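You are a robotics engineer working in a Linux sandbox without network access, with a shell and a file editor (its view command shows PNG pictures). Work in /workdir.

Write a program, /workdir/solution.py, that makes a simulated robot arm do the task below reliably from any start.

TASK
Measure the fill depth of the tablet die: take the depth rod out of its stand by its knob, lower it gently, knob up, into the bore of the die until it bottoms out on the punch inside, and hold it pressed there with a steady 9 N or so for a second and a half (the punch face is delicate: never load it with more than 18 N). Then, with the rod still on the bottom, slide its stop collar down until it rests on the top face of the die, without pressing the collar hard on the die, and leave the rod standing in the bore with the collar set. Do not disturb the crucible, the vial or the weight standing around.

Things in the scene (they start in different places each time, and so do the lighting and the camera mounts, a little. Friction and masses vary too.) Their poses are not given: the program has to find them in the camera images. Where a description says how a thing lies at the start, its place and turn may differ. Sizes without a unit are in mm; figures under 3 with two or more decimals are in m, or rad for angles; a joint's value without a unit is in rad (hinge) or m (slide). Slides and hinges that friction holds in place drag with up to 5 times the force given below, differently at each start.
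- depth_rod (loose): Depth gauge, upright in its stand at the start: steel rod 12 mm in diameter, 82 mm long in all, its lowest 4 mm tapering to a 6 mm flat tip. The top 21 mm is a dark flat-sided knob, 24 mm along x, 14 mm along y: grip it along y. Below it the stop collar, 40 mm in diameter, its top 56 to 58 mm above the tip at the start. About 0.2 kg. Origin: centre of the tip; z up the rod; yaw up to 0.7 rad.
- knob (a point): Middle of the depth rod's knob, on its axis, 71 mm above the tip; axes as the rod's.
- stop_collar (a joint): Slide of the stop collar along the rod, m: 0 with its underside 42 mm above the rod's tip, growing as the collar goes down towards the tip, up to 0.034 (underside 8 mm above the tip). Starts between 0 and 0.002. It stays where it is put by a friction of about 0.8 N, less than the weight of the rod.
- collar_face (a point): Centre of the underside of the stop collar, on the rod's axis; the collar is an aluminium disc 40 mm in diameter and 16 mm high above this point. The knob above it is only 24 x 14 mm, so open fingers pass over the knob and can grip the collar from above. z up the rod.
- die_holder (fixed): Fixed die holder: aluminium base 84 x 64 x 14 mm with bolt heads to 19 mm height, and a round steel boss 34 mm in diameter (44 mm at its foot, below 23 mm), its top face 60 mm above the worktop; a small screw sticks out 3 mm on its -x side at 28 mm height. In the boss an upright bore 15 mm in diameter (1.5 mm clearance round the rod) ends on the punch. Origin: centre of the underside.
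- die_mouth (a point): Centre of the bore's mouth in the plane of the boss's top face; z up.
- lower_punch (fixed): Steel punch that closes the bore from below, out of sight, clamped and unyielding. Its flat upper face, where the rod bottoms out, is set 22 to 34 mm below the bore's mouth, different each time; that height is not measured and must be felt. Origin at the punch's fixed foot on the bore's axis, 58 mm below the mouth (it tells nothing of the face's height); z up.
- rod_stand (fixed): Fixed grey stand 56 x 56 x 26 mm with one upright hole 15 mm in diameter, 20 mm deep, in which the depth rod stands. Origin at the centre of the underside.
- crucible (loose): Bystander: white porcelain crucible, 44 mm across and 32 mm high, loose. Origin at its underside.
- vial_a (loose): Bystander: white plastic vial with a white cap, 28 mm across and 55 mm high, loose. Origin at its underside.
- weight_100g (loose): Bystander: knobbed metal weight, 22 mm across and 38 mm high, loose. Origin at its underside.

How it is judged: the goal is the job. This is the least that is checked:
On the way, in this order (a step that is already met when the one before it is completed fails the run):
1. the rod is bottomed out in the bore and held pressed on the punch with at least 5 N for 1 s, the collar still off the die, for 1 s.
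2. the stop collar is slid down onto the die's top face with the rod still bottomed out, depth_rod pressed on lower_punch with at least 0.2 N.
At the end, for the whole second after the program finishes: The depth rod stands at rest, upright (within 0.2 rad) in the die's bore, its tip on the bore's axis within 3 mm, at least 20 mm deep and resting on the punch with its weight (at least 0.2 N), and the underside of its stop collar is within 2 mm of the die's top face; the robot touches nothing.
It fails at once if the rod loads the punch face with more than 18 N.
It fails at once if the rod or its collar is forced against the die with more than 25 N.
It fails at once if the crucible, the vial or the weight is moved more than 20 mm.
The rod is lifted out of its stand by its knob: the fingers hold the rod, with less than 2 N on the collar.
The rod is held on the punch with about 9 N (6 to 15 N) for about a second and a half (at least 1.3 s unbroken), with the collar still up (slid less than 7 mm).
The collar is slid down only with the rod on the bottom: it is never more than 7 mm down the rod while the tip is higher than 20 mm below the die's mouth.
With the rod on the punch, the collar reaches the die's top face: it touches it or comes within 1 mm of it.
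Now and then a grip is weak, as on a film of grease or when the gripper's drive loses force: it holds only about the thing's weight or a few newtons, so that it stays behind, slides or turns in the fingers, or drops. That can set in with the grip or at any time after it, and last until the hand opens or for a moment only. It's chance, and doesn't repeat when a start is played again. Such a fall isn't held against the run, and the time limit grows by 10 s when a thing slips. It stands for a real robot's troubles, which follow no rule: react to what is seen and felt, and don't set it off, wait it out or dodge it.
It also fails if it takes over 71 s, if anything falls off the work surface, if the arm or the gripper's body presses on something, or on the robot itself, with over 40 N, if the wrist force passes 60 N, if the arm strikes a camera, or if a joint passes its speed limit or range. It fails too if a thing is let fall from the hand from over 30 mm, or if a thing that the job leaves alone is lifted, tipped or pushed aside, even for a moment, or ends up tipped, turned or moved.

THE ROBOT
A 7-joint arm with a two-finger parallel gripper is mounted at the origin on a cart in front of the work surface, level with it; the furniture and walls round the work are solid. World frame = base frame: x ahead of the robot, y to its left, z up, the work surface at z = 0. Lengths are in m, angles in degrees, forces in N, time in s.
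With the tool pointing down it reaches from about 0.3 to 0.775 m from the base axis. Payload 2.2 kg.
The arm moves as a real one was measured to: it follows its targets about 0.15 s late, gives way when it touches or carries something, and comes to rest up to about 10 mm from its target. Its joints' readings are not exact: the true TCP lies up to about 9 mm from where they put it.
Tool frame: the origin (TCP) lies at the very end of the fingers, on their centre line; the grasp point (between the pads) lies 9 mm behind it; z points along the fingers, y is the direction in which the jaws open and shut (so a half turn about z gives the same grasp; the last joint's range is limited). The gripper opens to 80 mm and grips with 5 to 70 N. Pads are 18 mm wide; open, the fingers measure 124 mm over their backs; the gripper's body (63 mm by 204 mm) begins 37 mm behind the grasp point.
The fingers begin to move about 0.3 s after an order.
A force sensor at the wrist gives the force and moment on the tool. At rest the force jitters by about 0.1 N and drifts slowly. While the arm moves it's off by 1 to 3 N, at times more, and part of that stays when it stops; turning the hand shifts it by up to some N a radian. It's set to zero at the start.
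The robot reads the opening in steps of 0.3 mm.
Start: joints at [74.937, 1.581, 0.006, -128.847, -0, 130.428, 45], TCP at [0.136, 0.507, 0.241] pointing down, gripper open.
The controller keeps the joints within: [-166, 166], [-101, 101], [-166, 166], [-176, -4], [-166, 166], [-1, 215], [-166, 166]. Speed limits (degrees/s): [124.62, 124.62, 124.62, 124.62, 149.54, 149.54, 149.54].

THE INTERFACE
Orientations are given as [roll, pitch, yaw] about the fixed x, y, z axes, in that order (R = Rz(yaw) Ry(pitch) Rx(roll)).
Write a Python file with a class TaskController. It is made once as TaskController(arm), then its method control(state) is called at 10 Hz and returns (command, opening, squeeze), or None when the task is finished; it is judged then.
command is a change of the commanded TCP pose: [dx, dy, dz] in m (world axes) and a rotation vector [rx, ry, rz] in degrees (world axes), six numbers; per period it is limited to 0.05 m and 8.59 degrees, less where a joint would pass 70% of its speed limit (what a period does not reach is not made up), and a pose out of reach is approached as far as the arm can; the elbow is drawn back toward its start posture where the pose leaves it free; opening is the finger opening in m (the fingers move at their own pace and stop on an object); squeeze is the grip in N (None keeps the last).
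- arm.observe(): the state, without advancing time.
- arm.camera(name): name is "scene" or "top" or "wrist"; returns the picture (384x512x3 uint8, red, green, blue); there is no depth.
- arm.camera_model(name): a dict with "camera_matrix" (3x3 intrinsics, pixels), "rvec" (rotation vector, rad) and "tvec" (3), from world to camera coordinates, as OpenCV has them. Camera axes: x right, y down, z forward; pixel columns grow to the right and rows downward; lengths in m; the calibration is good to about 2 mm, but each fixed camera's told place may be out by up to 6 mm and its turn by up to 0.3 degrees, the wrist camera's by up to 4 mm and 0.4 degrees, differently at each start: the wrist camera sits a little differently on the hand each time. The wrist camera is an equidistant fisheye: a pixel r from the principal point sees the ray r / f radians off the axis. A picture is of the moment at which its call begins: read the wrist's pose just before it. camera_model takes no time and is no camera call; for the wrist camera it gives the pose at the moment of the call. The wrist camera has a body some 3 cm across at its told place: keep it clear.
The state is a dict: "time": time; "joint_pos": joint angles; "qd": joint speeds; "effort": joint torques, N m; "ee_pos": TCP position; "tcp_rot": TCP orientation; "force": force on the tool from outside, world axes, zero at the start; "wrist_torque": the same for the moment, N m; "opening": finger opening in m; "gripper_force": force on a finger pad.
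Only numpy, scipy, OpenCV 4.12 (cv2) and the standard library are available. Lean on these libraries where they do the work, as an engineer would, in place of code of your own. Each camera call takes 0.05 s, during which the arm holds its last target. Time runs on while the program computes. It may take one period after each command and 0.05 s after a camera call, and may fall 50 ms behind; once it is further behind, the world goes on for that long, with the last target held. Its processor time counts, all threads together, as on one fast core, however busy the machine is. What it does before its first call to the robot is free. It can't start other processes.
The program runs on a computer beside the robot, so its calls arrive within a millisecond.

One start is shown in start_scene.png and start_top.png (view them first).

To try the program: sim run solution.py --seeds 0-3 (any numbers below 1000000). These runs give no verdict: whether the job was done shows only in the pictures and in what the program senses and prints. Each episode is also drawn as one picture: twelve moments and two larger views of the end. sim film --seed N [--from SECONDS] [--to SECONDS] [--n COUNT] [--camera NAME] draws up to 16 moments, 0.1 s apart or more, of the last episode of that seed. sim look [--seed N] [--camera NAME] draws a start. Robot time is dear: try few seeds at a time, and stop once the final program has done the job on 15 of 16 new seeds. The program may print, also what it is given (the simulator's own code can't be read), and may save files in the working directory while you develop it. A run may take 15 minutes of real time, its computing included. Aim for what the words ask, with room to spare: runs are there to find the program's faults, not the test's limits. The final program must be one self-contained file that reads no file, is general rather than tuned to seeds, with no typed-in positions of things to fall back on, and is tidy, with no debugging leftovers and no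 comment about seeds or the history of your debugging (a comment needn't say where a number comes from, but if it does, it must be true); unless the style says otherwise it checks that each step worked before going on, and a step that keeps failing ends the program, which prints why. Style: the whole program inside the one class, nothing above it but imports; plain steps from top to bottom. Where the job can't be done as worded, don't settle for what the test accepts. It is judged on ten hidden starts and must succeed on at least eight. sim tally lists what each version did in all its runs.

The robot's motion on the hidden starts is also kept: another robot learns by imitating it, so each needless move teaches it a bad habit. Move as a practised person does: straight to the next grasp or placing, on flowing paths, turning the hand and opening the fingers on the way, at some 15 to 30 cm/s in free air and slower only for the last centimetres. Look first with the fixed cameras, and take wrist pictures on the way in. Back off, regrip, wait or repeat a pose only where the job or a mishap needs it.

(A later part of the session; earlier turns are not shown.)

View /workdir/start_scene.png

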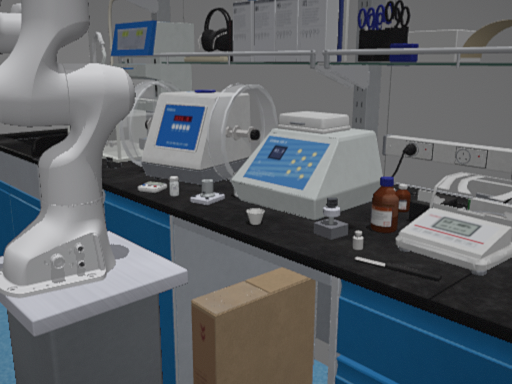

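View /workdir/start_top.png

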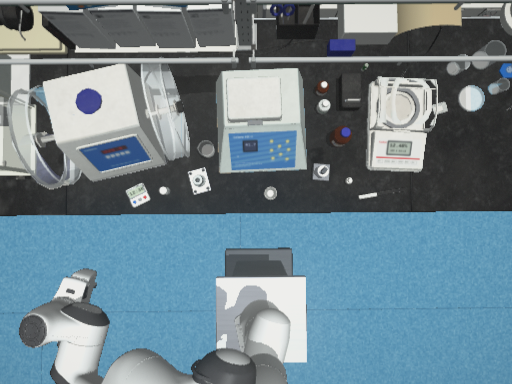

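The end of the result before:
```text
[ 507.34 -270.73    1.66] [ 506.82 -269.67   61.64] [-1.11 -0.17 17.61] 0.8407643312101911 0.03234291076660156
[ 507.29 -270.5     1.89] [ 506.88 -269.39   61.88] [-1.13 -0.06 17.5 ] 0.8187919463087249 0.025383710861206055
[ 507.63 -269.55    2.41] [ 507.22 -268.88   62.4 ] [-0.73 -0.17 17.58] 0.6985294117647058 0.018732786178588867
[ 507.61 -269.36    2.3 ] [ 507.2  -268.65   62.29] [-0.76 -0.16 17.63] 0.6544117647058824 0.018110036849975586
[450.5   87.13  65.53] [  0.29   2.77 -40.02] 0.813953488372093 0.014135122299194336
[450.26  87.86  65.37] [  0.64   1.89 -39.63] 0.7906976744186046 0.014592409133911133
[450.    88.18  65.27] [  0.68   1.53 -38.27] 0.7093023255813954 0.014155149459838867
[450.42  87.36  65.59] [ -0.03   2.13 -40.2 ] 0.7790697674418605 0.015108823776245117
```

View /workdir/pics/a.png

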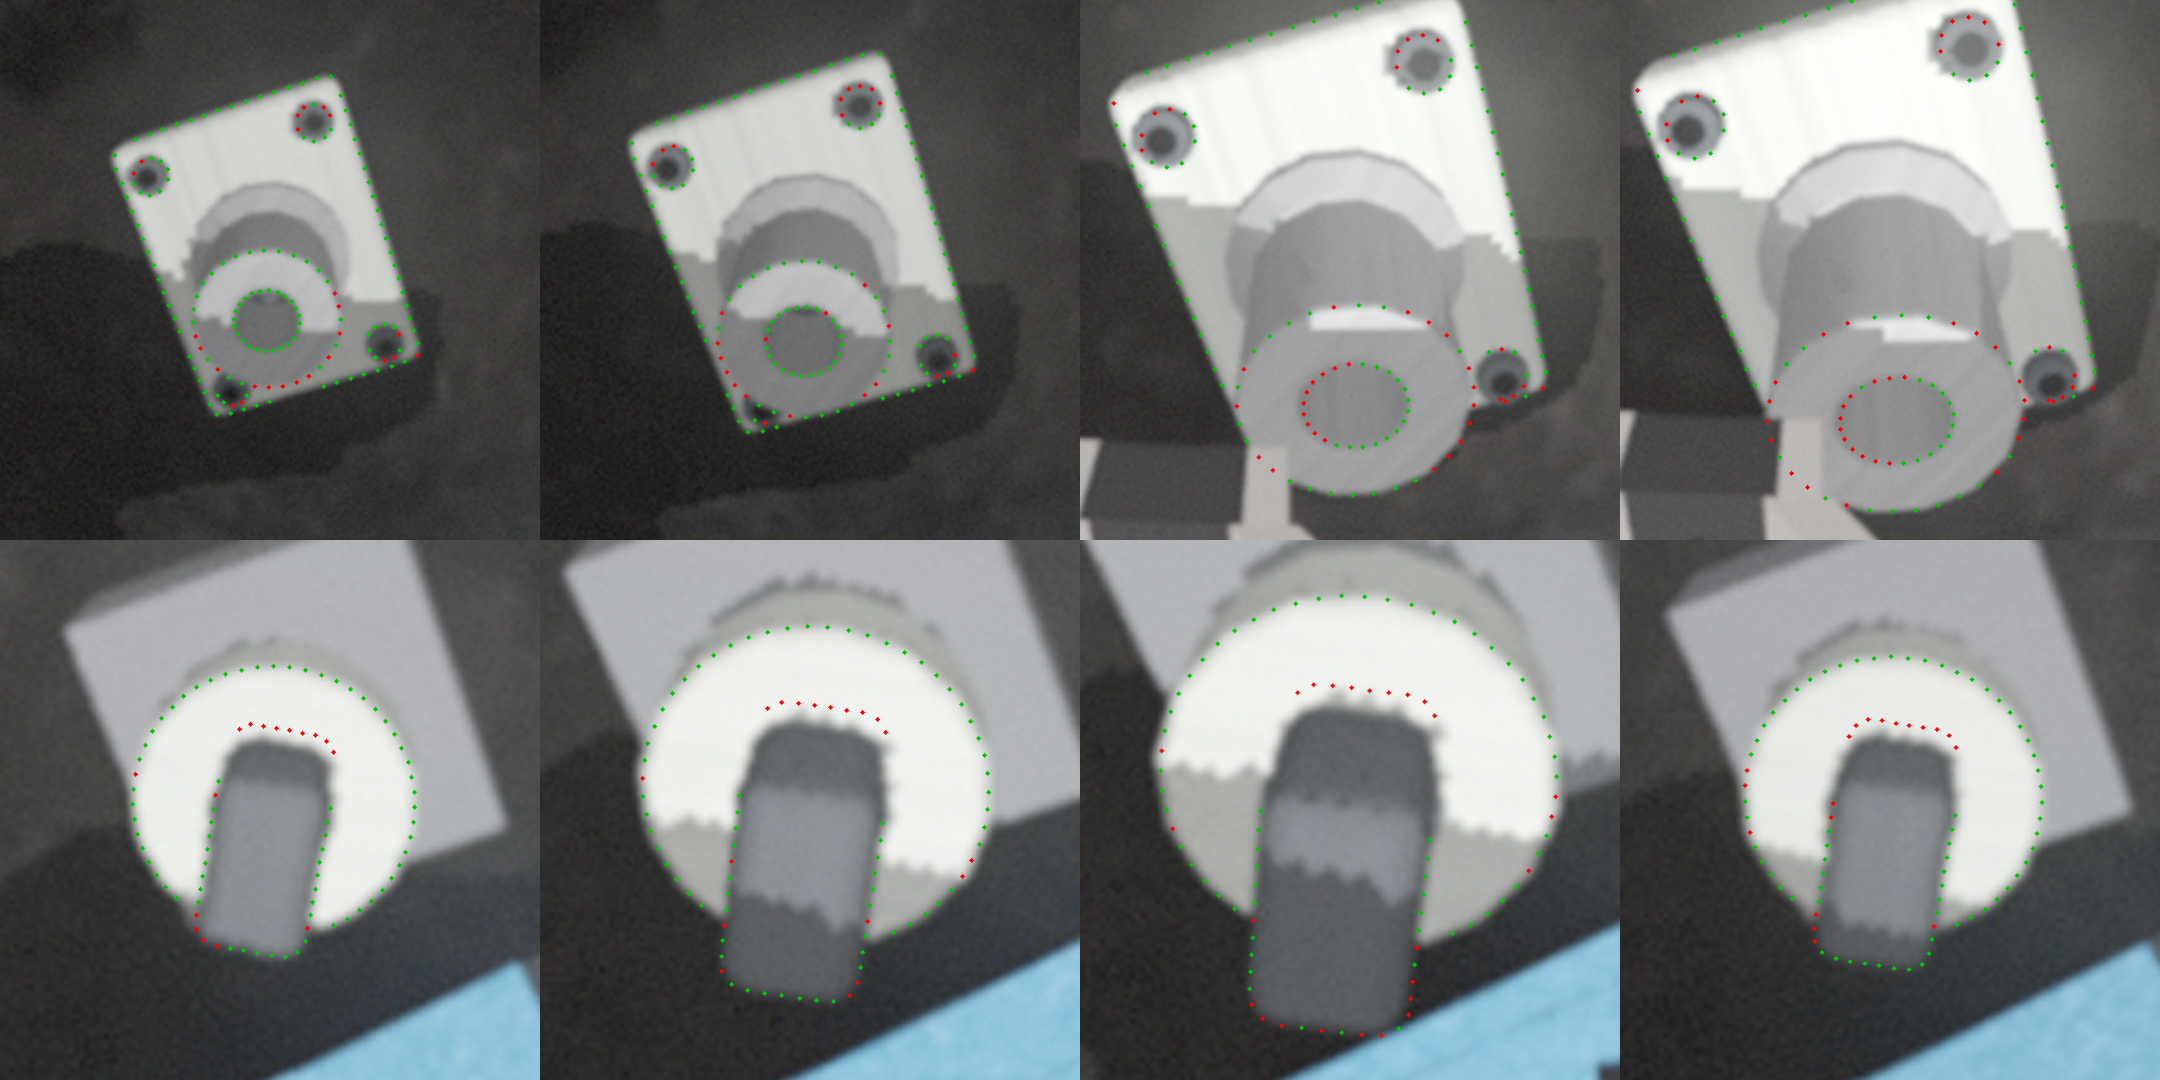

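```bash
cd /workdir; cat > t4.py <<'E'
import pickle,numpy as np
np.set_printoptions(precision=4,suppress=True,linewidth=200)
log,im=pickle.load(open('d/ex1.pkl','rb'))
def avg(a,b,k): return np.mean([s[k] for s,_,_ in log if a<s['time']<b],0)
for a,b in((21.2,21.6),(22,22.5),(23.2,24),(25.2,25.6)):
    F=avg(a,b,'force')-avg(20,21.2,'force');M=avg(a,b,'wrist_torque')-avg(20,21.2,'wrist_torque');print(F,M,np.cross(F,M)/(F@F))
E
python3 t4.py; sim film --seed 1 --from 21 --to 24 --n 2 --camera scene
```

```text
[-0.8641  0.5908  2.2999] [ 0.1021  0.2202 -0.0044] [-0.0797  0.0362 -0.0393]
[-1.5581  0.9814  5.7891] [ 0.1779  0.3886 -0.0105] [-0.0612  0.0275 -0.0211]
[-2.9148  1.8146 10.3294] [ 0.309   0.6829 -0.0228] [-0.0599  0.0264 -0.0215]
[-2.4208  1.4385  5.111 ] [ 0.2611  0.5759 -0.0167] [-0.0872  0.038  -0.052 ]
picture: /workdir/pics/part_0_1.png
```

```bash
cd /workdir; cat > t5.py <<'E'
import pickle,numpy as np,cv2,sys
from scipy.spatial.transform import Rotation as Ro
np.set_printoptions(precision=2,suppress=True,linewidth=200)
log,im=pickle.load(open('d/ex1.pkl','rb'))
def fk(q,tcp):
    T=np.eye(4);ax=[];o=[]
    for a,d,al,t in zip((0,0,0,.0825,-.0825,0,.088),(.333,0,.316,0,.384,0,0),(0,-90,90,90,-90,90,90),q):
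        A=np.eye(4);A[:3,:3]=Ro.from_euler('XZ',[al,t],degrees=True).as_matrix();A[:3,3]=[a,0,0]+d*A[:3,2];T=T@A;ax.append(T[:3,2]);o.append(T[:3,3])
    ax=np.array(ax);return T,np.vstack([np.cross(ax,tcp-np.array(o)).T,ax.T])
s=log[0][0];T,J=fk(s['joint_pos'],s['ee_pos']);print(np.linalg.inv(T)@np.r_[s['ee_pos'],1]*1e3)
t=np.array([l[0]['time'] for l in log]);C=np.array([np.r_[l[1],l[2]] for l in log])
for k,(s,p,y) in enumerate(log):
    if t[k]>21 or k%2: continue
    c=np.array([np.interp(t[k]-.225,t,C[:,i]) for i in range(4)])
    e=np.r_[c[:3]-s['ee_pos'],(Ro.from_euler('xyz',[180,0,c[3]],degrees=True)*Ro.from_euler('xyz',s['tcp_rot'],degrees=True).inv()).as_rotvec()]
    T,J=fk(s['joint_pos'],s['ee_pos']);
    dq=np.linalg.solve(J[:,[0,1,3,4,5,6]],e)
    print('%.2f'%t[k],np.degrees(dq),s['qd'].round(1))
E
python3 t5.py
```

```text
[  -0.    -0.   219.2 1000. ]
0.00 [-0.19 -0.24 -0.37 -0.    0.23  0.26] [-0.2 -0.   0.2  0.2  0.1  0.2  0.1]
0.20 [-0.17 -0.24 -0.34  0.    0.23  0.26] [ 0.1 -0.  -0.9 -1.  -0.1 -0.  -0.1]
0.40 [-0.3  -1.41 -1.48  0.01  0.87  1.28] [-5.1 -0.9 -5.4 -6.5  0.  -0.2  7.5]
0.60 [-0.2  -2.61 -2.76 -0.06  2.08  2.27] [ -9.3 -10.8  -8.  -16.    0.1   0.2  15.4]
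0.80 [-0.21 -2.79 -3.19 -0.39  2.83  3.05] [-13.5 -15.8 -10.1 -23.1  -0.2   6.4  20.6]
1.00 [-0.25 -2.78 -3.08 -0.97  2.88  3.77] [-19.  -14.7 -11.9 -23.   -2.8   8.6  23.9]
1.20 [-0.34 -2.67 -2.81 -1.16  2.73  4.15] [-23.7 -11.8 -12.5 -19.7  -5.4   8.5  25.3]
1.40 [-0.46 -2.33 -2.39 -1.24  2.52  4.28] [-27.8  -6.5 -12.5 -13.5  -5.5   8.3  24.1]
1.60 [-0.54 -1.82 -1.88 -1.26  2.28  4.24] [-29.    0.4 -12.1  -6.1  -3.7   8.2  22.1]
1.80 [-0.52 -0.52 -1.03 -1.16  2.23  4.03] [-27.3   0.4 -11.1  -1.8  -0.6   5.9  19. ]
2.00 [-0.36  1.1   0.22 -0.74  1.91  3.61] [-23.6   7.7  -8.6   1.8   0.    8.5  17.2]
2.20 [-0.22  1.66  0.93  0.33  1.4   2.76] [-18.8  13.3  -4.7   9.4  -0.1   4.3  15.6]
2.40 [-0.15  1.45  0.86  1.24  1.27  1.82] [-14.6  12.6  -0.5   9.6   4.8   1.6  10. ]
2.60 [-0.02  0.98  0.56  1.2   1.26  1.27] [-7.4  7.4  0.1  5.8  3.6  0.2  5.1]
2.80 [0.14 0.53 0.22 0.98 1.28 0.76] [-4.7  1.   5.7  0.9  0.9 -0.1  2.7]
3.00 [-0.1   0.51  0.2   0.93  1.28  0.35] [-5.9  0.1  6.2  0.   0.3  0.   0.3]
3.20 [-0.04  0.52  0.2   0.94  1.28  0.3 ] [-6.  -0.   5.5  0.1  0.1 -0.   0.1]
3.40 [-0.04  0.53  0.2   0.95  1.29  0.27] [-5.2 -0.1  5.4  0.1  0.3  0.1  0.1]
3.65 [-0.04  1.02  0.07  1.11  1.94  0.07] [-4.   2.5  4.1  0.3  1.2  1.5 -0. ]
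3.85 [-0.05  1.27 -0.13  1.3   2.58 -0.49] [-4.1 13.6  5.1 -1.7  4.1 13.7 -0.1]
4.05 [-0.1   0.76 -0.15  1.56  2.35 -1.27] [-4.2 14.6  5.2 -0.1  3.4 13.3 -0.1]
4.25 [-0.14 -0.06 -0.19  1.48  1.55 -1.45] [-4.1  0.6  3.9  0.1  0.2  1.9  0. ]
4.45 [-0.1  -0.08 -0.2   1.38  1.41 -1.38] [-3.8 -0.1  3.7  0.   0.2  0.3 -0.1]
4.65 [-0.11 -0.09 -0.2   1.28  1.4  -1.31] [-3.4 -0.2  3.4  0.1  0.  -0.   0.1]
4.85 [-0.11 -0.1  -0.2   1.18  1.39 -1.24] [-3.   0.2  3.3  0.1 -0.  -0.1 -0.2]
5.10 [-0.1   0.29 -0.22  1.21  1.79 -1.25] [-2.5 -0.1  2.6 -0.2 -0.1  0.1  0.2]
5.30 [-0.06  0.97 -0.23  1.5   2.46 -1.47] [-3.   7.3  3.5 -0.9  0.5  7.5 -0.2]
5.50 [-0.06  0.74 -0.15  1.72  2.28 -1.8 ] [-2.5  9.8  3.4 -0.1  1.   9.   0.1]
5.70 [-0.08  0.16 -0.13  1.68  1.66 -1.83] [-2.3  0.5  2.3  0.   0.   1.5 -0. ]
5.90 [-0.07  0.15 -0.13  1.56  1.55 -1.74] [-2.1 -0.   2.3  0.  -0.2  0.1 -0.4]
6.10 [-0.08  0.15 -0.13  1.43  1.54 -1.65] [-2.1 -0.   1.7  0.1 -0.1 -0.1  0.1]
6.30 [-0.09  0.14 -0.13  1.32  1.53 -1.57] [-1.7 -0.1  1.8 -0.1 -0.   0.1 -0. ]
6.55 [-0.1   0.26  0.04  1.22  1.44 -1.53] [-1.4  0.   1.4  0.5  0.2 -0.  -0.1]
6.75 [-0.09  0.25  0.01  1.13  1.44 -1.47] [-1.7 -0.   1.4  0.  -0.1 -0.   0. ]
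6.95 [-0.1   0.25  0.01  1.04  1.44 -1.4 ] [-1.5 -0.1  1.5  0.  -0.  -0.  -0.1]
7.15 [-0.12  0.34  0.1   0.97  1.4  -1.37] [-1.4 -0.   1.3  0.5  0.1  0.  -0.1]
7.35 [-0.11  0.37  0.09  0.89  1.38 -1.32] [-1.4 -0.2  1.2 -0.   0.1  0.   0. ]
7.55 [-0.12  0.36  0.09  0.81  1.38 -1.26] [-1.2  0.1  1.   0.2  0.2 -0.1  0.1]
7.75 [-0.14  0.55  0.29  0.77  1.29 -1.27] [-1.4  0.1  1.   1.3 -0.1 -0.1 -0. ]
7.95 [-0.11  0.61  0.27  0.71  1.25 -1.24] [-0.9  0.   1.1  0.1 -0.2  0.2 -0.1]
8.15 [-0.13  0.6   0.27  0.65  1.26 -1.2 ] [-0.7 -0.   1.   0.   0.1 -0.1 -0.1]
8.35 [-0.11  0.42 -0.01  0.56  1.35 -1.1 ] [-0.6  0.2  0.7 -0.2  0.1  0.   0. ]
8.55 [-0.14  0.36 -0.1   0.5   1.38 -1.04] [-0.5 -0.1  0.9  0.   0.2 -0.  -0.1]
8.75 [-0.13  0.35 -0.1   0.45  1.38 -1.01] [-0.8 -0.1  0.6 -0.2 -0.   0.1  0.1]
8.95 [-0.12  0.17 -0.37  0.39  1.47 -0.92] [-0.5 -0.   0.8 -0.5 -0.  -0.2 -0.1]
9.15 [-0.15  0.11 -0.41  0.33  1.51 -0.87] [-0.6 -0.   0.5 -0.  -0.  -0.   0.2]
9.35 [-0.14  0.11 -0.41  0.3   1.51 -0.84] [-0.7 -0.   0.4  0.1  0.  -0.  -0.1]
9.55 [-0.05  0.14 -0.35  0.25  1.49 -0.63] [ 0.  -0.1  1.5  0.1 -0.2  0.1 -0.2]
9.75 [-0.16  0.16 -0.33  0.2   1.48 -0.53] [-0.4  0.   0.1  0.   0.1  0.  -0.1]
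9.95 [-0.12  0.16 -0.33  0.19  1.48 -0.52] [-0.6 -0.2  0.3 -0.1  0.  -0.   0.2]
10.15 [-0.04  0.19 -0.27  0.15  1.46 -0.31] [ 0.   0.   1.6  0.   0.1 -0.1 -0. ]
10.35 [-0.14  0.21 -0.25  0.1   1.45 -0.21] [-0.1 -0.3 -0.1  0.   0.1 -0.2  0. ]
10.55 [-0.11  0.21 -0.25  0.09  1.45 -0.21] [-0.4  0.1  0.4  0.  -0.1 -0.1 -0. ]
10.75 [-0.31  0.13 -0.37  0.07  1.49 -0.56] [-2.8  0.1 -0.1 -0.2  0.   0.1  0.1]
10.95 [-0.08  0.1  -0.41  0.07  1.51 -0.68] [-0.   0.1 -0.1  0.2  0.1 -0.1 -0. ]
11.15 [-0.15  0.1  -0.41  0.05  1.51 -0.67] [ 0.2 -0.1  0.2 -0.1  0.   0.  -0.2]
11.35 [-0.16 -0.13 -0.41  0.02  1.28 -0.65] [-0.1  0.  -0.   0.1 -0.1 -0.  -0.1]
11.55 [-0.16 -0.21 -0.41  0.01  1.2  -0.64] [-0.3 -0.1  0.2 -0.  -0.2 -0.2  0.1]
11.75 [-0.16 -0.21 -0.41 -0.01  1.2  -0.62] [-0.2  0.2  0.4  0.   0.1  0.1  0. ]
11.95 [-0.17 -0.45 -0.42 -0.05  0.97 -0.6 ] [-0.1 -0.2  0.2 -0.2 -0.1 -0.  -0.1]
12.15 [-0.17 -0.53 -0.42 -0.07  0.89 -0.59] [-0.1  0.2  0.1 -0.1  0.3  0.1  0. ]
12.35 [-0.17 -0.53 -0.42 -0.08  0.89 -0.58] [-0.1 -0.2  0.6 -0.1  0.1 -0.  -0.3]
12.55 [-0.18 -0.96 -0.47 -0.12  0.46 -0.54] [ 0.  -0.8  0.2  0.6  0.   0.2 -0.1]
12.75 [-0.23 -2.5  -0.71 -0.34 -2.06 -0.39] [ -0.2 -15.2   0.1   1.8   0.1 -12.2   0. ]
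12.95 [-0.24 -1.96 -0.59 -0.53 -2.06 -0.25] [ -0.1 -18.9   0.   -0.    0.1 -18.1   0.1]
13.15 [-0.21 -0.74 -0.43 -0.56 -0.92 -0.23] [-0.2 -1.2  0.1 -0.  -0.1 -2.7  0. ]
13.40 [-0.3  -0.73 -0.27 -0.56 -0.84 -0.4 ] [-0.3 -0.1 -0.1 -0.2  0.1  0.  -0.1]
13.60 [-0.81 -0.76 -0.31 -0.55 -0.83 -1.58] [ -9.2  -0.1  -0.3  -0.1  -0.2   0.2 -14.6]
13.80 [-0.85 -0.66 -0.17 -0.54 -0.87 -2.44] [-14.5   0.  -11.4  -0.1  -0.1  -0.1 -37.9]
14.00 [-0.66  0.06  0.63 -0.41 -1.08 -3.04] [-17.4   0.  -14.3   2.4  -0.1  -0.  -51.1]
14.20 [-0.6   1.25  1.59  0.14 -1.55 -3.74] [-20.4   6.8 -13.8  10.9  -0.   -1.5 -58.1]
14.40 [-0.44  1.78  2.19  1.23 -1.93 -4.38] [-22.3  14.9 -10.1  19.4   0.1  -4.3 -58.3]
14.60 [-0.33  1.92  2.5   2.09 -2.22 -4.65] [-22.2  18.2  -4.6  24.5   5.7  -6.6 -54.5]
14.80 [-0.29  1.86  2.58  2.13 -2.38 -4.23] [-19.9  17.5  -0.3  24.2   5.2  -7.7 -43.3]
15.00 [-0.14  1.53  2.31  2.12 -2.31 -3.53] [-12.3  13.2   0.2  18.6   2.6  -6.9 -27.2]
15.20 [-0.01  0.88  1.59  2.01 -1.95 -2.6 ] [-6.1  5.2  4.3  7.  -0.1 -3.2 -7.4]
15.40 [-0.25  0.53  1.16  1.59 -1.66 -2.02] [-2.6  0.1  4.   0.4 -0.1 -0.1 -0.2]
15.60 [-0.29  0.49  1.12  1.27 -1.63 -1.8 ] [-3.8  0.   3.4 -0.   0.1  0.   0. ]
15.80 [-0.25  0.45  1.1   0.96 -1.63 -1.58] [-3.5  0.1  3.5 -0.   0.  -0.1 -0. ]
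16.05 [-0.26  0.48  1.06  0.63 -1.55 -1.35] [-2.4 -0.1  2.3 -0.1  0.2 -0.2 -0.1]
16.25 [-0.24  0.9   0.94  0.59 -0.75 -1.32] [-3.1  3.9  3.2  0.   0.1 -0.1  0.1]
16.45 [-0.21  1.01  0.74  0.69  0.9  -1.38] [-3.2  8.3  3.3 -0.1  0.1  2.   0.2]
16.65 [-0.21  0.64  0.62  0.65  1.08 -1.35] [-2.6  4.1  2.7  0.7 -0.1  3.5 -0.2]
16.85 [-0.21  0.47  0.41  0.42  0.99 -1.19] [-2.1  0.2  2.2  1.  -0.1 -0.  -0.1]
17.05 [-0.2   0.45  0.35  0.2   1.   -1.04] [-1.9 -0.1  2.1 -0.1 -0.  -0.1  0. ]
17.30 [-0.16  0.66  0.28  0.02  1.29 -0.87] [-1.5  0.1  1.7 -0.1  0.  -0.  -0.2]
17.50 [-0.14  0.84  0.07 -0.03  1.89 -0.68] [-1.   7.   2.7  0.  -0.   5.9  0.1]
17.70 [-0.13  0.62 -0.1   0.03  2.03 -0.43] [-0.8 10.1  2.7 -1.2  0.1 10.9  0. ]
17.90 [-0.13  0.44 -0.15  0.11  1.95 -0.18] [-0.8  8.8  2.4 -0.4 -0.1  9.2 -0. ]
18.10 [-0.13  0.31 -0.2   0.11  1.82  0.04] [-0.9  5.1  1.4 -0.  -0.1  5.3  0.2]
18.30 [-0.14  0.17 -0.21 -0.02  1.59  0.18] [-1.1 -0.1  1.1  0.1 -0.1  0.7  0.2]
18.50 [-0.12  0.16 -0.21 -0.17  1.52  0.28] [-0.9  0.   1.   0.2 -0.1  0.1 -0.1]
18.75 [-0.13  0.17 -0.21 -0.35  1.53  0.41] [-0.7  0.1  0.9 -0.2  0.   0.1 -0. ]
18.95 [-0.13  0.27 -0.2  -0.44  1.62  0.47] [-0.9  0.1  0.8 -0.1 -0.  -0.2 -0. ]
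19.15 [-0.12  0.38 -0.18 -0.48  1.73  0.55] [-0.8 -0.   0.7 -0.1 -0.5  0.1 -0. ]
19.35 [-0.12  0.4  -0.16 -0.49  1.75  0.63] [-0.9  0.8  0.6  0.1 -0.5  0.7 -0.1]
19.55 [-0.12  0.39 -0.15 -0.5   1.72  0.66] [-0.8  0.6  0.6  0.  -0.7  0.6  0.2]
19.75 [-0.12  0.41 -0.13 -0.49  1.72  0.66] [-0.5  0.5  0.7  0.  -0.5  0.6  0.3]
19.95 [-0.12  0.43 -0.11 -0.49  1.71  0.66] [-0.7  0.5  0.9  0.1 -0.6  0.6  0.4]
20.15 [-0.12  0.44 -0.09 -0.49  1.7   0.66] [-0.6  0.7  0.6  0.1 -0.3  0.7  0.2]
20.35 [-0.12  0.45 -0.07 -0.48  1.69  0.66] [-0.6  0.6  0.5 -0.1 -0.5  0.5  0.3]
20.55 [-0.12  0.46 -0.05 -0.48  1.68  0.65] [-0.4  0.5  0.3 -0.1 -0.3  0.7  0.3]
20.75 [-0.12  0.47 -0.03 -0.47  1.67  0.65] [-0.4  0.6  0.5 -0.1 -0.4  0.4  0.1]
20.95 [-0.12  0.49 -0.   -0.47  1.65  0.64] [-0.3  0.6  0.3  0.2 -0.3  0.3  0.2]
```

```bash
cd /workdir; cat > t6.py <<'E'
import pickle,numpy as np,cv2,sys
from scipy.spatial.transform import Rotation as Ro
exec(open('t5.py').read().split("s=log[0][0]")[0])
t=np.array([l[0]['time'] for l in log]);C=np.array([np.r_[l[1],l[2]] for l in log])
E=[];Js=[];QD=[];tt=[]
for k,(s,p,y) in enumerate(log):
    c=np.array([np.interp(t[k]-.2,t,C[:,i]) for i in range(4)])
    e=np.r_[c[:3]-s['ee_pos'],(Ro.from_euler('xyz',[180,0,c[3]],degrees=True)*Ro.from_euler('xyz',s['tcp_rot'],degrees=True).inv()).as_rotvec()]
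    T,J=fk(s['joint_pos'],s['ee_pos']);dq=np.linalg.pinv(J)@e
    out=[]
    for back in (0.2192,0):
        Jf=fk(s['joint_pos'],s['ee_pos']-T[:3,2]*back)[1]
        K=Jf.T@np.diag([750]*3+[15]*3)@Jf+np.diag([40,30,50,25,35,25,10])
        out.append(K@dq-J[:3].T@-(s['force']-[-.5,0,0])*(t[k]>21.2))
    if k%2==0: print('%.2f'%t[k],*out,s['qd'].round(1))
E
python3 t6.py | awk 'NR>14'
```

```text
2.80 [-0.29  0.22 -0.31  0.52  0.96  0.79  0.5 ] [ 0.29 -0.5   0.27  2.11  1.04  1.67  0.5 ] [-4.7  1.   5.7  0.9  0.9 -0.1  2.7]
3.00 [-0.94  0.21 -0.99  0.48  0.98  0.78  0.38] [-0.36 -0.4  -0.4   2.04  0.87  1.64  0.38] [-5.9  0.1  6.2  0.   0.3  0.   0.3]
3.20 [-0.73  0.26 -0.78  0.45  0.94  0.77  0.34] [-0.14 -0.38 -0.18  2.    0.88  1.63  0.34] [-6.  -0.   5.5  0.1  0.1 -0.   0.1]
3.40 [-0.73  0.3  -0.78  0.42  0.94  0.77  0.32] [-0.13 -0.34 -0.18  1.96  0.88  1.61  0.32] [-5.2 -0.1  5.4  0.1  0.3  0.1  0.1]
3.65 [-0.71  2.2  -0.79 -1.02  1.06  0.84  0.26] [-0.11  1.53 -0.19  0.6   1.    1.73  0.26] [-4.   2.5  4.1  0.3  1.2  1.5 -0. ]
3.85 [-0.75  3.54 -0.78 -2.23  1.17  1.01  0.06] [-0.1   2.89 -0.12 -0.46  1.09  1.88  0.06] [-4.1 13.6  5.1 -1.7  4.1 13.7 -0.1]
4.05 [-1.09  1.8  -0.87 -1.14  1.29  1.2  -0.2 ] [-0.19  1.11  0.02  0.9   1.14  2.07 -0.2 ] [-4.2 14.6  5.2 -0.1  3.4 13.3 -0.1]
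4.25 [-1.21 -1.05 -0.93  0.54  1.17  1.16 -0.26] [-0.18 -1.64  0.09  2.44  0.99  1.9  -0.26] [-4.1  0.6  3.9  0.1  0.2  1.9  0. ]
4.45 [-1.02 -0.95 -0.75  0.43  1.06  1.05 -0.26] [-0.06 -1.48  0.2   2.13  0.91  1.69 -0.26] [-3.8 -0.1  3.7  0.   0.2  0.3 -0.1]
4.65 [-0.99 -0.97 -0.74  0.44  0.98  1.05 -0.25] [-0.11 -1.49  0.13  2.13  0.84  1.69 -0.25] [-3.4 -0.2  3.4  0.1  0.  -0.   0.1]
4.85 [-0.96 -0.99 -0.73  0.46  0.91  1.05 -0.24] [-0.14 -1.51  0.08  2.15  0.77  1.69 -0.24] [-3.   0.2  3.3  0.1 -0.  -0.1 -0.2]
5.10 [-0.91  0.41 -0.64 -0.44  0.93  1.05 -0.25] [-0.15 -0.12  0.1   1.25  0.8   1.7  -0.25] [-2.5 -0.1  2.6 -0.2 -0.1  0.1  0.2]
5.30 [-0.98  2.54 -0.58 -1.74  1.12  1.06 -0.29] [-0.18  1.96  0.21 -0.01  0.99  1.73 -0.29] [-3.   7.3  3.5 -0.9  0.5  7.5 -0.2]
5.50 [-1.19  1.55 -0.55 -0.97  1.22  1.15 -0.37] [-0.25  0.83  0.37  1.01  1.06  1.93 -0.37] [-2.5  9.8  3.4 -0.1  1.   9.   0.1]
5.70 [-1.26 -0.47 -0.58  0.26  1.16  1.11 -0.37] [-0.28 -1.19  0.38  2.19  0.99  1.86 -0.37] [-2.3  0.5  2.3  0.   0.   1.5 -0. ]
5.90 [-1.15 -0.41 -0.51  0.2   1.06  1.03 -0.37] [-0.24 -1.07  0.38  1.99  0.9   1.71 -0.37] [-2.1 -0.   2.3  0.  -0.2  0.1 -0.4]
6.10 [-1.1  -0.42 -0.5   0.21  0.97  1.03 -0.36] [-0.26 -1.08  0.31  1.99  0.82  1.7  -0.36] [-2.1 -0.   1.7  0.1 -0.1 -0.1  0.1]
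6.30 [-1.04 -0.43 -0.49  0.22  0.89  1.03 -0.35] [-0.28 -1.09  0.26  2.    0.74  1.7  -0.35] [-1.7 -0.1  1.8 -0.1 -0.   0.1 -0. ]
6.55 [-1.03 -0.35 -0.5   0.49  0.83  0.98 -0.35] [-0.33 -1.14  0.17  2.38  0.67  1.79 -0.35] [-1.4  0.   1.4  0.5  0.2 -0.  -0.1]
6.75 [-0.94 -0.27 -0.44  0.37  0.75  0.96 -0.34] [-0.29 -1.01  0.18  2.18  0.61  1.71 -0.34] [-1.7 -0.   1.4  0.  -0.1 -0.   0. ]
6.95 [-0.9  -0.28 -0.44  0.38  0.69  0.96 -0.33] [-0.31 -1.02  0.12  2.19  0.55  1.72 -0.33] [-1.5 -0.1  1.5  0.  -0.  -0.  -0.1]
7.15 [-0.92 -0.14 -0.47  0.56  0.64  0.91 -0.34] [-0.38 -0.98  0.04  2.43  0.5   1.77 -0.34] [-1.4 -0.   1.3  0.5  0.1  0.  -0.1]
7.35 [-0.81 -0.01 -0.4   0.36  0.57  0.87 -0.33] [-0.32 -0.77  0.07  2.1   0.44  1.65 -0.33] [-1.4 -0.2  1.2 -0.   0.1  0.   0. ]
7.55 [-0.8  -0.02 -0.41  0.37  0.52  0.88 -0.32] [-0.35 -0.78  0.01  2.12  0.39  1.65 -0.32] [-1.2  0.1  1.   0.2  0.2 -0.1  0.1]
7.75 [-0.87  0.26 -0.48  0.73  0.5   0.78 -0.34] [-0.46 -0.71 -0.11  2.62  0.36  1.76 -0.34] [-1.4  0.1  1.   1.3 -0.1 -0.1 -0. ]
7.95 [-0.7   0.53 -0.34  0.34  0.43  0.7  -0.34] [-0.33 -0.27  0.01  1.95  0.31  1.51 -0.34] [-0.9  0.   1.1  0.1 -0.2  0.2 -0.1]
8.15 [-0.72  0.52 -0.38  0.35  0.39  0.7  -0.33] [-0.39 -0.28 -0.08  1.96  0.27  1.52 -0.33] [-0.7 -0.   1.   0.   0.1 -0.1 -0.1]
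8.35 [-0.58  0.4  -0.28 -0.27  0.32  0.76 -0.31] [-0.28 -0.08 -0.    1.03  0.22  1.25 -0.31] [-0.6  0.2  0.7 -0.2  0.1  0.   0. ]
8.55 [-0.68  0.39 -0.4  -0.26  0.31  0.76 -0.3 ] [-0.41 -0.09 -0.16  1.04  0.19  1.25 -0.3 ] [-0.5 -0.1  0.9  0.   0.2 -0.  -0.1]
8.75 [-0.62  0.39 -0.36 -0.26  0.27  0.76 -0.29] [-0.38 -0.09 -0.15  1.04  0.15  1.25 -0.29] [-0.8 -0.1  0.6 -0.2 -0.   0.1  0.1]
8.95 [-0.5   0.24 -0.27 -0.83  0.21  0.82 -0.27] [-0.29  0.06 -0.08  0.18  0.12  1.01 -0.27] [-0.5 -0.   0.8 -0.5 -0.  -0.2 -0.1]
9.15 [-0.6   0.12 -0.39 -0.65  0.21  0.86 -0.26] [-0.42 -0.14 -0.23  0.49  0.09  1.13 -0.26] [-0.6 -0.   0.5 -0.  -0.  -0.   0.2]
9.35 [-0.55  0.12 -0.35 -0.65  0.17  0.85 -0.26] [-0.38 -0.14 -0.21  0.48  0.07  1.12 -0.26] [-0.7 -0.   0.4  0.1  0.  -0.  -0.1]
9.55 [-0.07  0.14  0.08 -0.51  0.09  0.84 -0.19] [ 0.06 -0.2   0.21  0.69  0.07  1.18 -0.19] [ 0.  -0.1  1.5  0.1 -0.2  0.1 -0.2]
9.75 [-0.62  0.13 -0.49 -0.52  0.18  0.85 -0.14] [-0.51 -0.19 -0.42  0.69  0.07  1.18 -0.14] [-0.4  0.   0.1  0.   0.1  0.  -0.1]
9.95 [-0.46  0.13 -0.34 -0.51  0.14  0.85 -0.15] [-0.37 -0.2  -0.27  0.69  0.05  1.19 -0.15] [-0.6 -0.2  0.3 -0.1  0.  -0.   0.2]
10.15 [ 0.01  0.15  0.08 -0.38  0.06  0.84 -0.08] [ 0.07 -0.26  0.15  0.9   0.06  1.24 -0.08] [ 0.   0.   1.6  0.   0.1 -0.1 -0. ]
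10.35 [-0.52  0.15 -0.47 -0.38  0.15  0.84 -0.03] [-0.47 -0.25 -0.45  0.89  0.06  1.24 -0.03] [-0.1 -0.3 -0.1  0.   0.1 -0.2  0. ]
10.55 [-0.4   0.15 -0.35 -0.38  0.12  0.84 -0.04] [-0.36 -0.25 -0.34  0.9   0.05  1.25 -0.04] [-0.4  0.1  0.4  0.  -0.1 -0.1 -0. ]
10.75 [-1.38  0.1  -1.27 -0.65  0.23  0.86 -0.17] [-1.34 -0.15 -1.31  0.49 -0.03  1.13 -0.17] [-2.8  0.1 -0.1 -0.2  0.   0.1  0.1]
10.95 [-0.2   0.1  -0.08 -0.63 -0.04  0.86 -0.26] [-0.17 -0.17 -0.07  0.51 -0.1   1.13 -0.26] [-0.   0.1 -0.1  0.2  0.1 -0.1 -0. ]
11.15 [-0.41  0.1  -0.3  -0.64 -0.    0.86 -0.24] [-0.39 -0.17 -0.31  0.5  -0.1   1.13 -0.24] [ 0.2 -0.1  0.2 -0.1  0.   0.  -0.2]
11.35 [-0.44 -0.75 -0.34 -0.14 -0.01  0.86 -0.23] [-0.42 -1.01 -0.36  1.   -0.12  1.13 -0.23] [-0.1  0.  -0.   0.1 -0.1 -0.  -0.1]
11.55 [-0.43 -0.75 -0.34 -0.14 -0.02  0.86 -0.23] [-0.42 -1.01 -0.36  0.99 -0.12  1.12 -0.23] [-0.3 -0.1  0.2 -0.  -0.2 -0.2  0.1]
11.75 [-0.42 -0.75 -0.34 -0.14 -0.04  0.86 -0.23] [-0.42 -1.01 -0.37  1.   -0.13  1.13 -0.23] [-0.2  0.2  0.4  0.   0.1  0.1  0. ]
11.95 [-0.41 -1.6  -0.35  0.36 -0.06  0.86 -0.23] [-0.43 -1.86 -0.39  1.49 -0.16  1.12 -0.23] [-0.1 -0.2  0.2 -0.2 -0.1 -0.  -0.1]
12.15 [-0.41 -1.6  -0.35  0.36 -0.07  0.86 -0.23] [-0.43 -1.86 -0.4   1.49 -0.17  1.12 -0.23] [-0.1  0.2  0.1 -0.1  0.3  0.1  0. ]
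12.35 [-0.41 -1.61 -0.35  0.36 -0.08  0.86 -0.23] [-0.43 -1.86 -0.41  1.49 -0.17  1.12 -0.23] [-0.1 -0.2  0.6 -0.1  0.1 -0.  -0.3]
12.55 [-0.41 -3.05 -0.37  1.11 -0.11  0.81 -0.22] [-0.44 -3.22 -0.44  2.1  -0.21  0.99 -0.22] [ 0.  -0.8  0.2  0.6  0.   0.2 -0.1]
12.75 [-0.43 -6.9  -0.49  2.77 -0.25 -0.14 -0.19] [-0.53 -6.1  -0.61  1.74 -0.36 -0.93 -0.19] [ -0.2 -15.2   0.1   1.8   0.1 -12.2   0. ]
12.95 [-0.38 -4.98 -0.43  1.8  -0.39 -0.5  -0.16] [-0.65 -3.96 -0.72  0.18 -0.52 -1.55 -0.16] [ -0.1 -18.9   0.   -0.    0.1 -18.1   0.1]
13.15 [-0.29 -0.89 -0.32 -0.4  -0.43 -0.45 -0.17] [-0.66 -0.15 -0.69 -1.68 -0.56 -1.25 -0.17] [-0.2 -1.2  0.1 -0.  -0.1 -2.7  0. ]
13.40 [-0.84 -1.3  -0.88  0.18 -0.38 -0.28 -0.26] [-1.21 -0.79 -1.26 -0.66 -0.65 -0.81 -0.26] [-0.3 -0.1 -0.1 -0.2  0.1  0.  -0.1]
13.60 [-2.5  -1.33 -2.57  0.12 -0.26 -0.27 -0.69] [-2.87 -0.76 -2.96 -0.76 -0.96 -0.84 -0.69] [ -9.2  -0.1  -0.3  -0.1  -0.2   0.2 -14.6]
13.80 [-3.57 -1.23 -3.66  0.39 -0.29 -0.3  -1.23] [-3.93 -0.76 -4.04 -0.34 -1.31 -0.7  -1.23] [-14.5   0.  -11.4  -0.1  -0.1  -0.1 -37.9]
14.00 [-3.42 -0.34 -3.5   1.56 -0.37 -0.5  -1.62] [-3.74 -0.54 -3.84  1.48 -1.39 -0.15 -1.62] [-17.4   0.  -14.3   2.4  -0.1  -0.  -51.1]
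14.20 [-3.72  2.11 -3.71  2.04  0.   -1.17 -1.88] [-3.9   1.33 -3.93  2.05 -1.08 -0.21 -1.88] [-20.4   6.8 -13.8  10.9  -0.   -1.5 -58.1]
14.40 [-3.96  3.06 -3.51  2.68  0.8  -1.52 -1.98] [-3.48  1.85 -3.15  2.94 -0.22 -0.1  -1.98] [-22.3  14.9 -10.1  19.4   0.1  -4.3 -58.3]
14.60 [-4.11  3.25 -2.93  3.04  1.37 -1.7  -1.91] [-2.91  1.82 -1.94  3.46  0.49 -0.07 -1.91] [-22.2  18.2  -4.6  24.5   5.7  -6.6 -54.5]
14.80 [-3.78  3.13 -2.13  2.98  1.31 -1.76 -1.64] [-2.35  1.68 -0.97  3.4   0.63 -0.16 -1.64] [-19.9  17.5  -0.3  24.2   5.2  -7.7 -43.3]
15.00 [-2.67  2.42 -0.92  2.54  1.18 -1.6  -1.26] [-0.95  1.21  0.58  2.76  0.84 -0.37 -1.26] [-12.3  13.2   0.2  18.6   2.6  -6.9 -27.2]
15.20 [-1.27  1.12  0.13  1.66  1.09 -1.22 -0.75] [ 0.64  0.49  1.98  1.41  1.11 -0.71 -0.75] [-6.1  5.2  4.3  7.  -0.1 -3.2 -7.4]
15.40 [-2.01  0.41 -0.89  1.26  1.06 -0.97 -0.48] [-0.42  0.13  0.58  0.85  0.87 -0.73 -0.48] [-2.6  0.1  4.   0.4 -0.1 -0.1 -0.2]
15.60 [-1.97  0.34 -1.02  1.26  0.87 -0.94 -0.45] [-0.7   0.09  0.12  0.85  0.64 -0.71 -0.45] [-3.8  0.   3.4 -0.   0.1  0.   0. ]
15.80 [-1.56  0.28 -0.79  1.29  0.62 -0.92 -0.43] [-0.59  0.02  0.07  0.85  0.42 -0.71 -0.43] [-3.5  0.1  3.5 -0.   0.  -0.1 -0. ]
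16.05 [-1.39  0.74 -0.76  0.96  0.41 -0.92 -0.4 ] [-0.76  0.51 -0.25  0.49  0.19 -0.72 -0.4 ] [-2.4 -0.1  2.3 -0.1  0.2 -0.2 -0.1]
16.25 [-1.3   2.63 -0.62 -0.29  0.36 -0.75 -0.4 ] [-0.85  2.31 -0.29 -0.45  0.15 -0.43 -0.4 ] [-3.1  3.9  3.2  0.   0.1 -0.1  0.1]
16.45 [-1.28  2.71 -0.53 -0.39  0.42  0.32 -0.4 ] [-0.83  1.79 -0.22  1.11  0.22  1.36 -0.4 ] [-3.2  8.3  3.3 -0.1  0.1  2.   0.2]
16.65 [-1.29  0.5  -0.63  0.81  0.38  0.72 -0.39] [-0.8  -0.53 -0.29  2.76  0.18  1.9  -0.39] [-2.6  4.1  2.7  0.7 -0.1  3.5 -0.2]
16.85 [-1.13  0.13 -0.62  0.7   0.21  0.66 -0.37] [-0.83 -0.68 -0.47  2.31  0.02  1.6  -0.37] [-2.1  0.2  2.2  1.  -0.1 -0.  -0.1]
17.05 [-0.93  0.25 -0.56  0.54  0.06  0.64 -0.36] [-0.87 -0.5  -0.63  2.03 -0.14  1.5  -0.36] [-1.9 -0.1  2.1 -0.1 -0.  -0.1  0. ]
17.30 [-0.56  1.55 -0.27 -0.34 -0.09  0.63 -0.33] [-0.73  0.83 -0.55  1.14 -0.24  1.46 -0.33] [-1.5  0.1  1.7 -0.1  0.  -0.  -0.2]
17.50 [-0.41  2.96 -0.15 -1.48 -0.1   0.78 -0.26] [-0.68  2.28 -0.52  0.11 -0.23  1.58 -0.26] [-1.   7.   2.7  0.  -0.   5.9  0.1]
17.70 [-0.43  2.52 -0.22 -1.46  0.02  0.97 -0.14] [-0.61  1.83 -0.49  0.26 -0.09  1.72 -0.14] [-0.8 10.1  2.7 -1.2  0.1 10.9  0. ]
17.90 [-0.56  1.77 -0.38 -1.09  0.16  1.03 -0.01] [-0.63  1.05 -0.56  0.67  0.05  1.74 -0.01] [-0.8  8.8  2.4 -0.4 -0.1  9.2 -0. ]
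18.10 [-0.67  0.98 -0.56 -0.7   0.23  1.03  0.08] [-0.72  0.28 -0.73  0.99  0.11  1.67  0.08] [-0.9  5.1  1.4 -0.  -0.1  5.3  0.2]
18.30 [-0.7   0.01 -0.72 -0.15  0.18  0.98  0.1 ] [-0.82 -0.64 -0.98  1.4   0.05  1.57  0.1 ] [-1.1 -0.1  1.1  0.1 -0.1  0.7  0.2]
18.50 [-0.46  0.05 -0.6  -0.18  0.07  0.93  0.1 ] [-0.72 -0.56 -0.97  1.28 -0.04  1.48  0.1 ] [-0.9  0.   1.   0.2 -0.1  0.1 -0.1]
18.75 [-0.35  0.15 -0.61 -0.24 -0.03  0.92  0.11] [-0.76 -0.45 -1.14  1.21 -0.13  1.47  0.11] [-0.7  0.1  0.9 -0.2  0.   0.1 -0. ]
18.95 [-0.28  0.5  -0.6  -0.42 -0.08  0.91  0.12] [-0.78 -0.11 -1.23  1.04 -0.19  1.47  0.12] [-0.9  0.1  0.8 -0.1 -0.  -0.2 -0. ]
19.15 [-0.22  0.94 -0.58 -0.64 -0.09  0.91  0.14] [-0.77  0.31 -1.24  0.84 -0.19  1.48  0.14] [-0.8 -0.   0.7 -0.1 -0.5  0.1 -0. ]
19.35 [-0.2   0.98 -0.58 -0.64 -0.09  0.92  0.17] [-0.76  0.33 -1.26  0.87 -0.18  1.51  0.17] [-0.9  0.8  0.6  0.1 -0.5  0.7 -0.1]
19.55 [-0.2   0.9  -0.6  -0.57 -0.08  0.92  0.18] [-0.75  0.24 -1.27  0.96 -0.17  1.52  0.18] [-0.8  0.6  0.6  0.  -0.7  0.6  0.2]
19.75 [-0.21  0.94 -0.6  -0.56 -0.07  0.91  0.18] [-0.75  0.26 -1.27  0.98 -0.16  1.52  0.18] [-0.5  0.5  0.7  0.  -0.5  0.6  0.3]
19.95 [-0.22  0.96 -0.61 -0.54 -0.07  0.9   0.18] [-0.76  0.26 -1.27  1.01 -0.15  1.52  0.18] [-0.7  0.5  0.9  0.1 -0.6  0.6  0.4]
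20.15 [-0.22  0.96 -0.61 -0.52 -0.06  0.9   0.18] [-0.75  0.25 -1.25  1.05 -0.15  1.53  0.18] [-0.6  0.7  0.6  0.1 -0.3  0.7  0.2]
20.35 [-0.22  0.97 -0.61 -0.49 -0.06  0.89  0.18] [-0.74  0.24 -1.25  1.09 -0.15  1.54  0.18] [-0.6  0.6  0.5 -0.1 -0.5  0.5  0.3]
20.55 [-0.23  0.98 -0.62 -0.46 -0.05  0.88  0.18] [-0.74  0.23 -1.24  1.13 -0.14  1.55  0.18] [-0.4  0.5  0.3 -0.1 -0.3  0.7  0.3]
20.75 [-0.24  0.99 -0.62 -0.44 -0.05  0.88  0.18] [-0.74  0.22 -1.24  1.16 -0.14  1.55  0.18] [-0.4  0.6  0.5 -0.1 -0.4  0.4  0.1]
20.95 [-0.24  1.   -0.62 -0.41 -0.05  0.87  0.18] [-0.74  0.21 -1.23  1.21 -0.13  1.56  0.18] [-0.3  0.6  0.3  0.2 -0.3  0.3  0.2]
21.15 [-0.25  1.01 -0.63 -0.39 -0.04  0.86  0.18] [-0.74  0.21 -1.23  1.25 -0.13  1.56  0.18] [-0.2  0.6  0.1 -0.  -0.3  0.7  0.2]
21.35 [-0.2   0.4  -0.57 -0.32 -0.03  0.8   0.17] [-0.68 -0.4  -1.16  1.3  -0.12  1.5   0.17] [-0.1 -0.3  0.2 -0.1 -0.4 -0.1  0.4]
21.55 [-0.16  0.66 -0.51 -0.44 -0.03  0.81  0.17] [-0.64 -0.14 -1.1   1.19 -0.11  1.51  0.17] [-0.4 -0.1  0.3 -0.  -0.2 -0.   0.2]
21.75 [-0.19  0.69 -0.53 -0.43 -0.03  0.85  0.16] [-0.67 -0.12 -1.12  1.21 -0.11  1.56  0.16] [-0.3 -0.1  0.1 -0.  -0.2  0.1  0.1]
21.95 [-0.19  0.77 -0.52 -0.47 -0.02  0.87  0.16] [-0.66 -0.05 -1.11  1.18 -0.11  1.59  0.16] [-0.2  0.   0.3  0.1 -0.2  0.   0.2]
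22.15 [-0.21  0.73 -0.53 -0.56 -0.02  0.85  0.16] [-0.68 -0.09 -1.11  1.1  -0.11  1.57  0.16] [-0.1  0.1  0.2  0.1 -0.3 -0.   0.1]
22.35 [-0.23  0.67 -0.53 -0.56 -0.01  0.87  0.15] [-0.69 -0.16 -1.11  1.1  -0.1   1.59  0.15] [-0.2  0.4  0.1  0.1 -0.3 -0.1  0.4]
22.55 [-0.21  0.74 -0.5  -0.69 -0.01  0.84  0.15] [-0.67 -0.09 -1.08  0.98 -0.1   1.57  0.15] [-0.4  0.   0.2  0.1 -0.3 -0.1  0.3]
22.75 [-0.19  0.75 -0.47 -0.77 -0.    0.83  0.15] [-0.64 -0.09 -1.04  0.9  -0.09  1.56  0.15] [-0.3  0.1  0.3 -0.2 -0.   0.1  0.1]
22.95 [-0.13  0.62 -0.38 -0.74  0.01  0.84  0.14] [-0.57 -0.23 -0.95  0.94 -0.08  1.58  0.14] [-0.3 -0.   0.  -0.2 -0.2 -0.   0.1]
23.15 [-0.22  0.59 -0.47 -0.84  0.01  0.79  0.14] [-0.66 -0.25 -1.03  0.84 -0.09  1.53  0.14] [-0.2  0.1 -0.  -0.1 -0.2  0.1  0.4]
23.35 [-0.18  0.56 -0.44 -0.8   0.01  0.81  0.14] [-0.62 -0.29 -0.99  0.88 -0.09  1.55  0.14] [-0.  -0.1  0.3 -0.1 -0.2  0.1 -0.1]
23.55 [-0.14  0.48 -0.39 -0.72  0.01  0.83  0.14] [-0.58 -0.36 -0.95  0.95 -0.08  1.57  0.14] [-0.   0.   0.1 -0.2 -0.2  0.1  0.1]
23.75 [-0.14  0.51 -0.38 -0.78  0.01  0.81  0.14] [-0.57 -0.33 -0.94  0.89 -0.08  1.55  0.14] [-0.1 -0.1 -0.   0.2 -0.2  0.1  0.1]
23.95 [-0.1   0.47 -0.34 -0.77  0.01  0.81  0.14] [-0.53 -0.38 -0.89  0.91 -0.08  1.55  0.14] [-0.2  0.1  0.1  0.1  0.1  0.  -0.1]
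24.20 [-0.16  0.35 -0.41 -0.69  0.01  0.83  0.14] [-0.59 -0.49 -0.96  0.99 -0.09  1.56  0.14] [-0.2 -0.1  0.   0.1 -0.1 -0.1 -0.1]
24.40 [-0.14 -0.02 -0.4  -0.51  0.01  0.83  0.14] [-0.57 -0.87 -0.94  1.16 -0.09  1.57  0.14] [-0.2 -0.1 -0.1  0.  -0.1  0.   0.1]
24.60 [-0.17 -1.04 -0.46 -0.09 -0.    0.81  0.14] [-0.6  -1.87 -1.    1.57 -0.1   1.53  0.14] [ 0.1  0.   0.1 -0.1 -0.1 -0.1  0. ]
24.80 [-0.16 -2.15 -0.47  0.44 -0.01  0.81  0.14] [-0.58 -2.97 -1.    2.08 -0.1   1.52  0.14] [-0.3 -0.2  0.2 -0.1 -0.1  0.1  0.2]
25.00 [-0.23 -2.31 -0.57  0.61 -0.03  0.78  0.14] [-0.65 -3.12 -1.11  2.24 -0.12  1.48  0.14] [ 0.1 -0.1 -0.   0.1 -0.  -0.  -0.1]
25.20 [-0.21 -2.42 -0.58  0.66 -0.04  0.73  0.15] [-0.64 -3.22 -1.12  2.27 -0.13  1.41  0.15] [-0.3 -0.2  0.   0.1 -0.1  0.1  0.2]
25.40 [-0.19 -2.54 -0.57  0.72 -0.05  0.71  0.15] [-0.63 -3.33 -1.12  2.32 -0.14  1.39  0.15] [-0.1  0.   0.2 -0.1 -0.1 -0.1  0.2]
```

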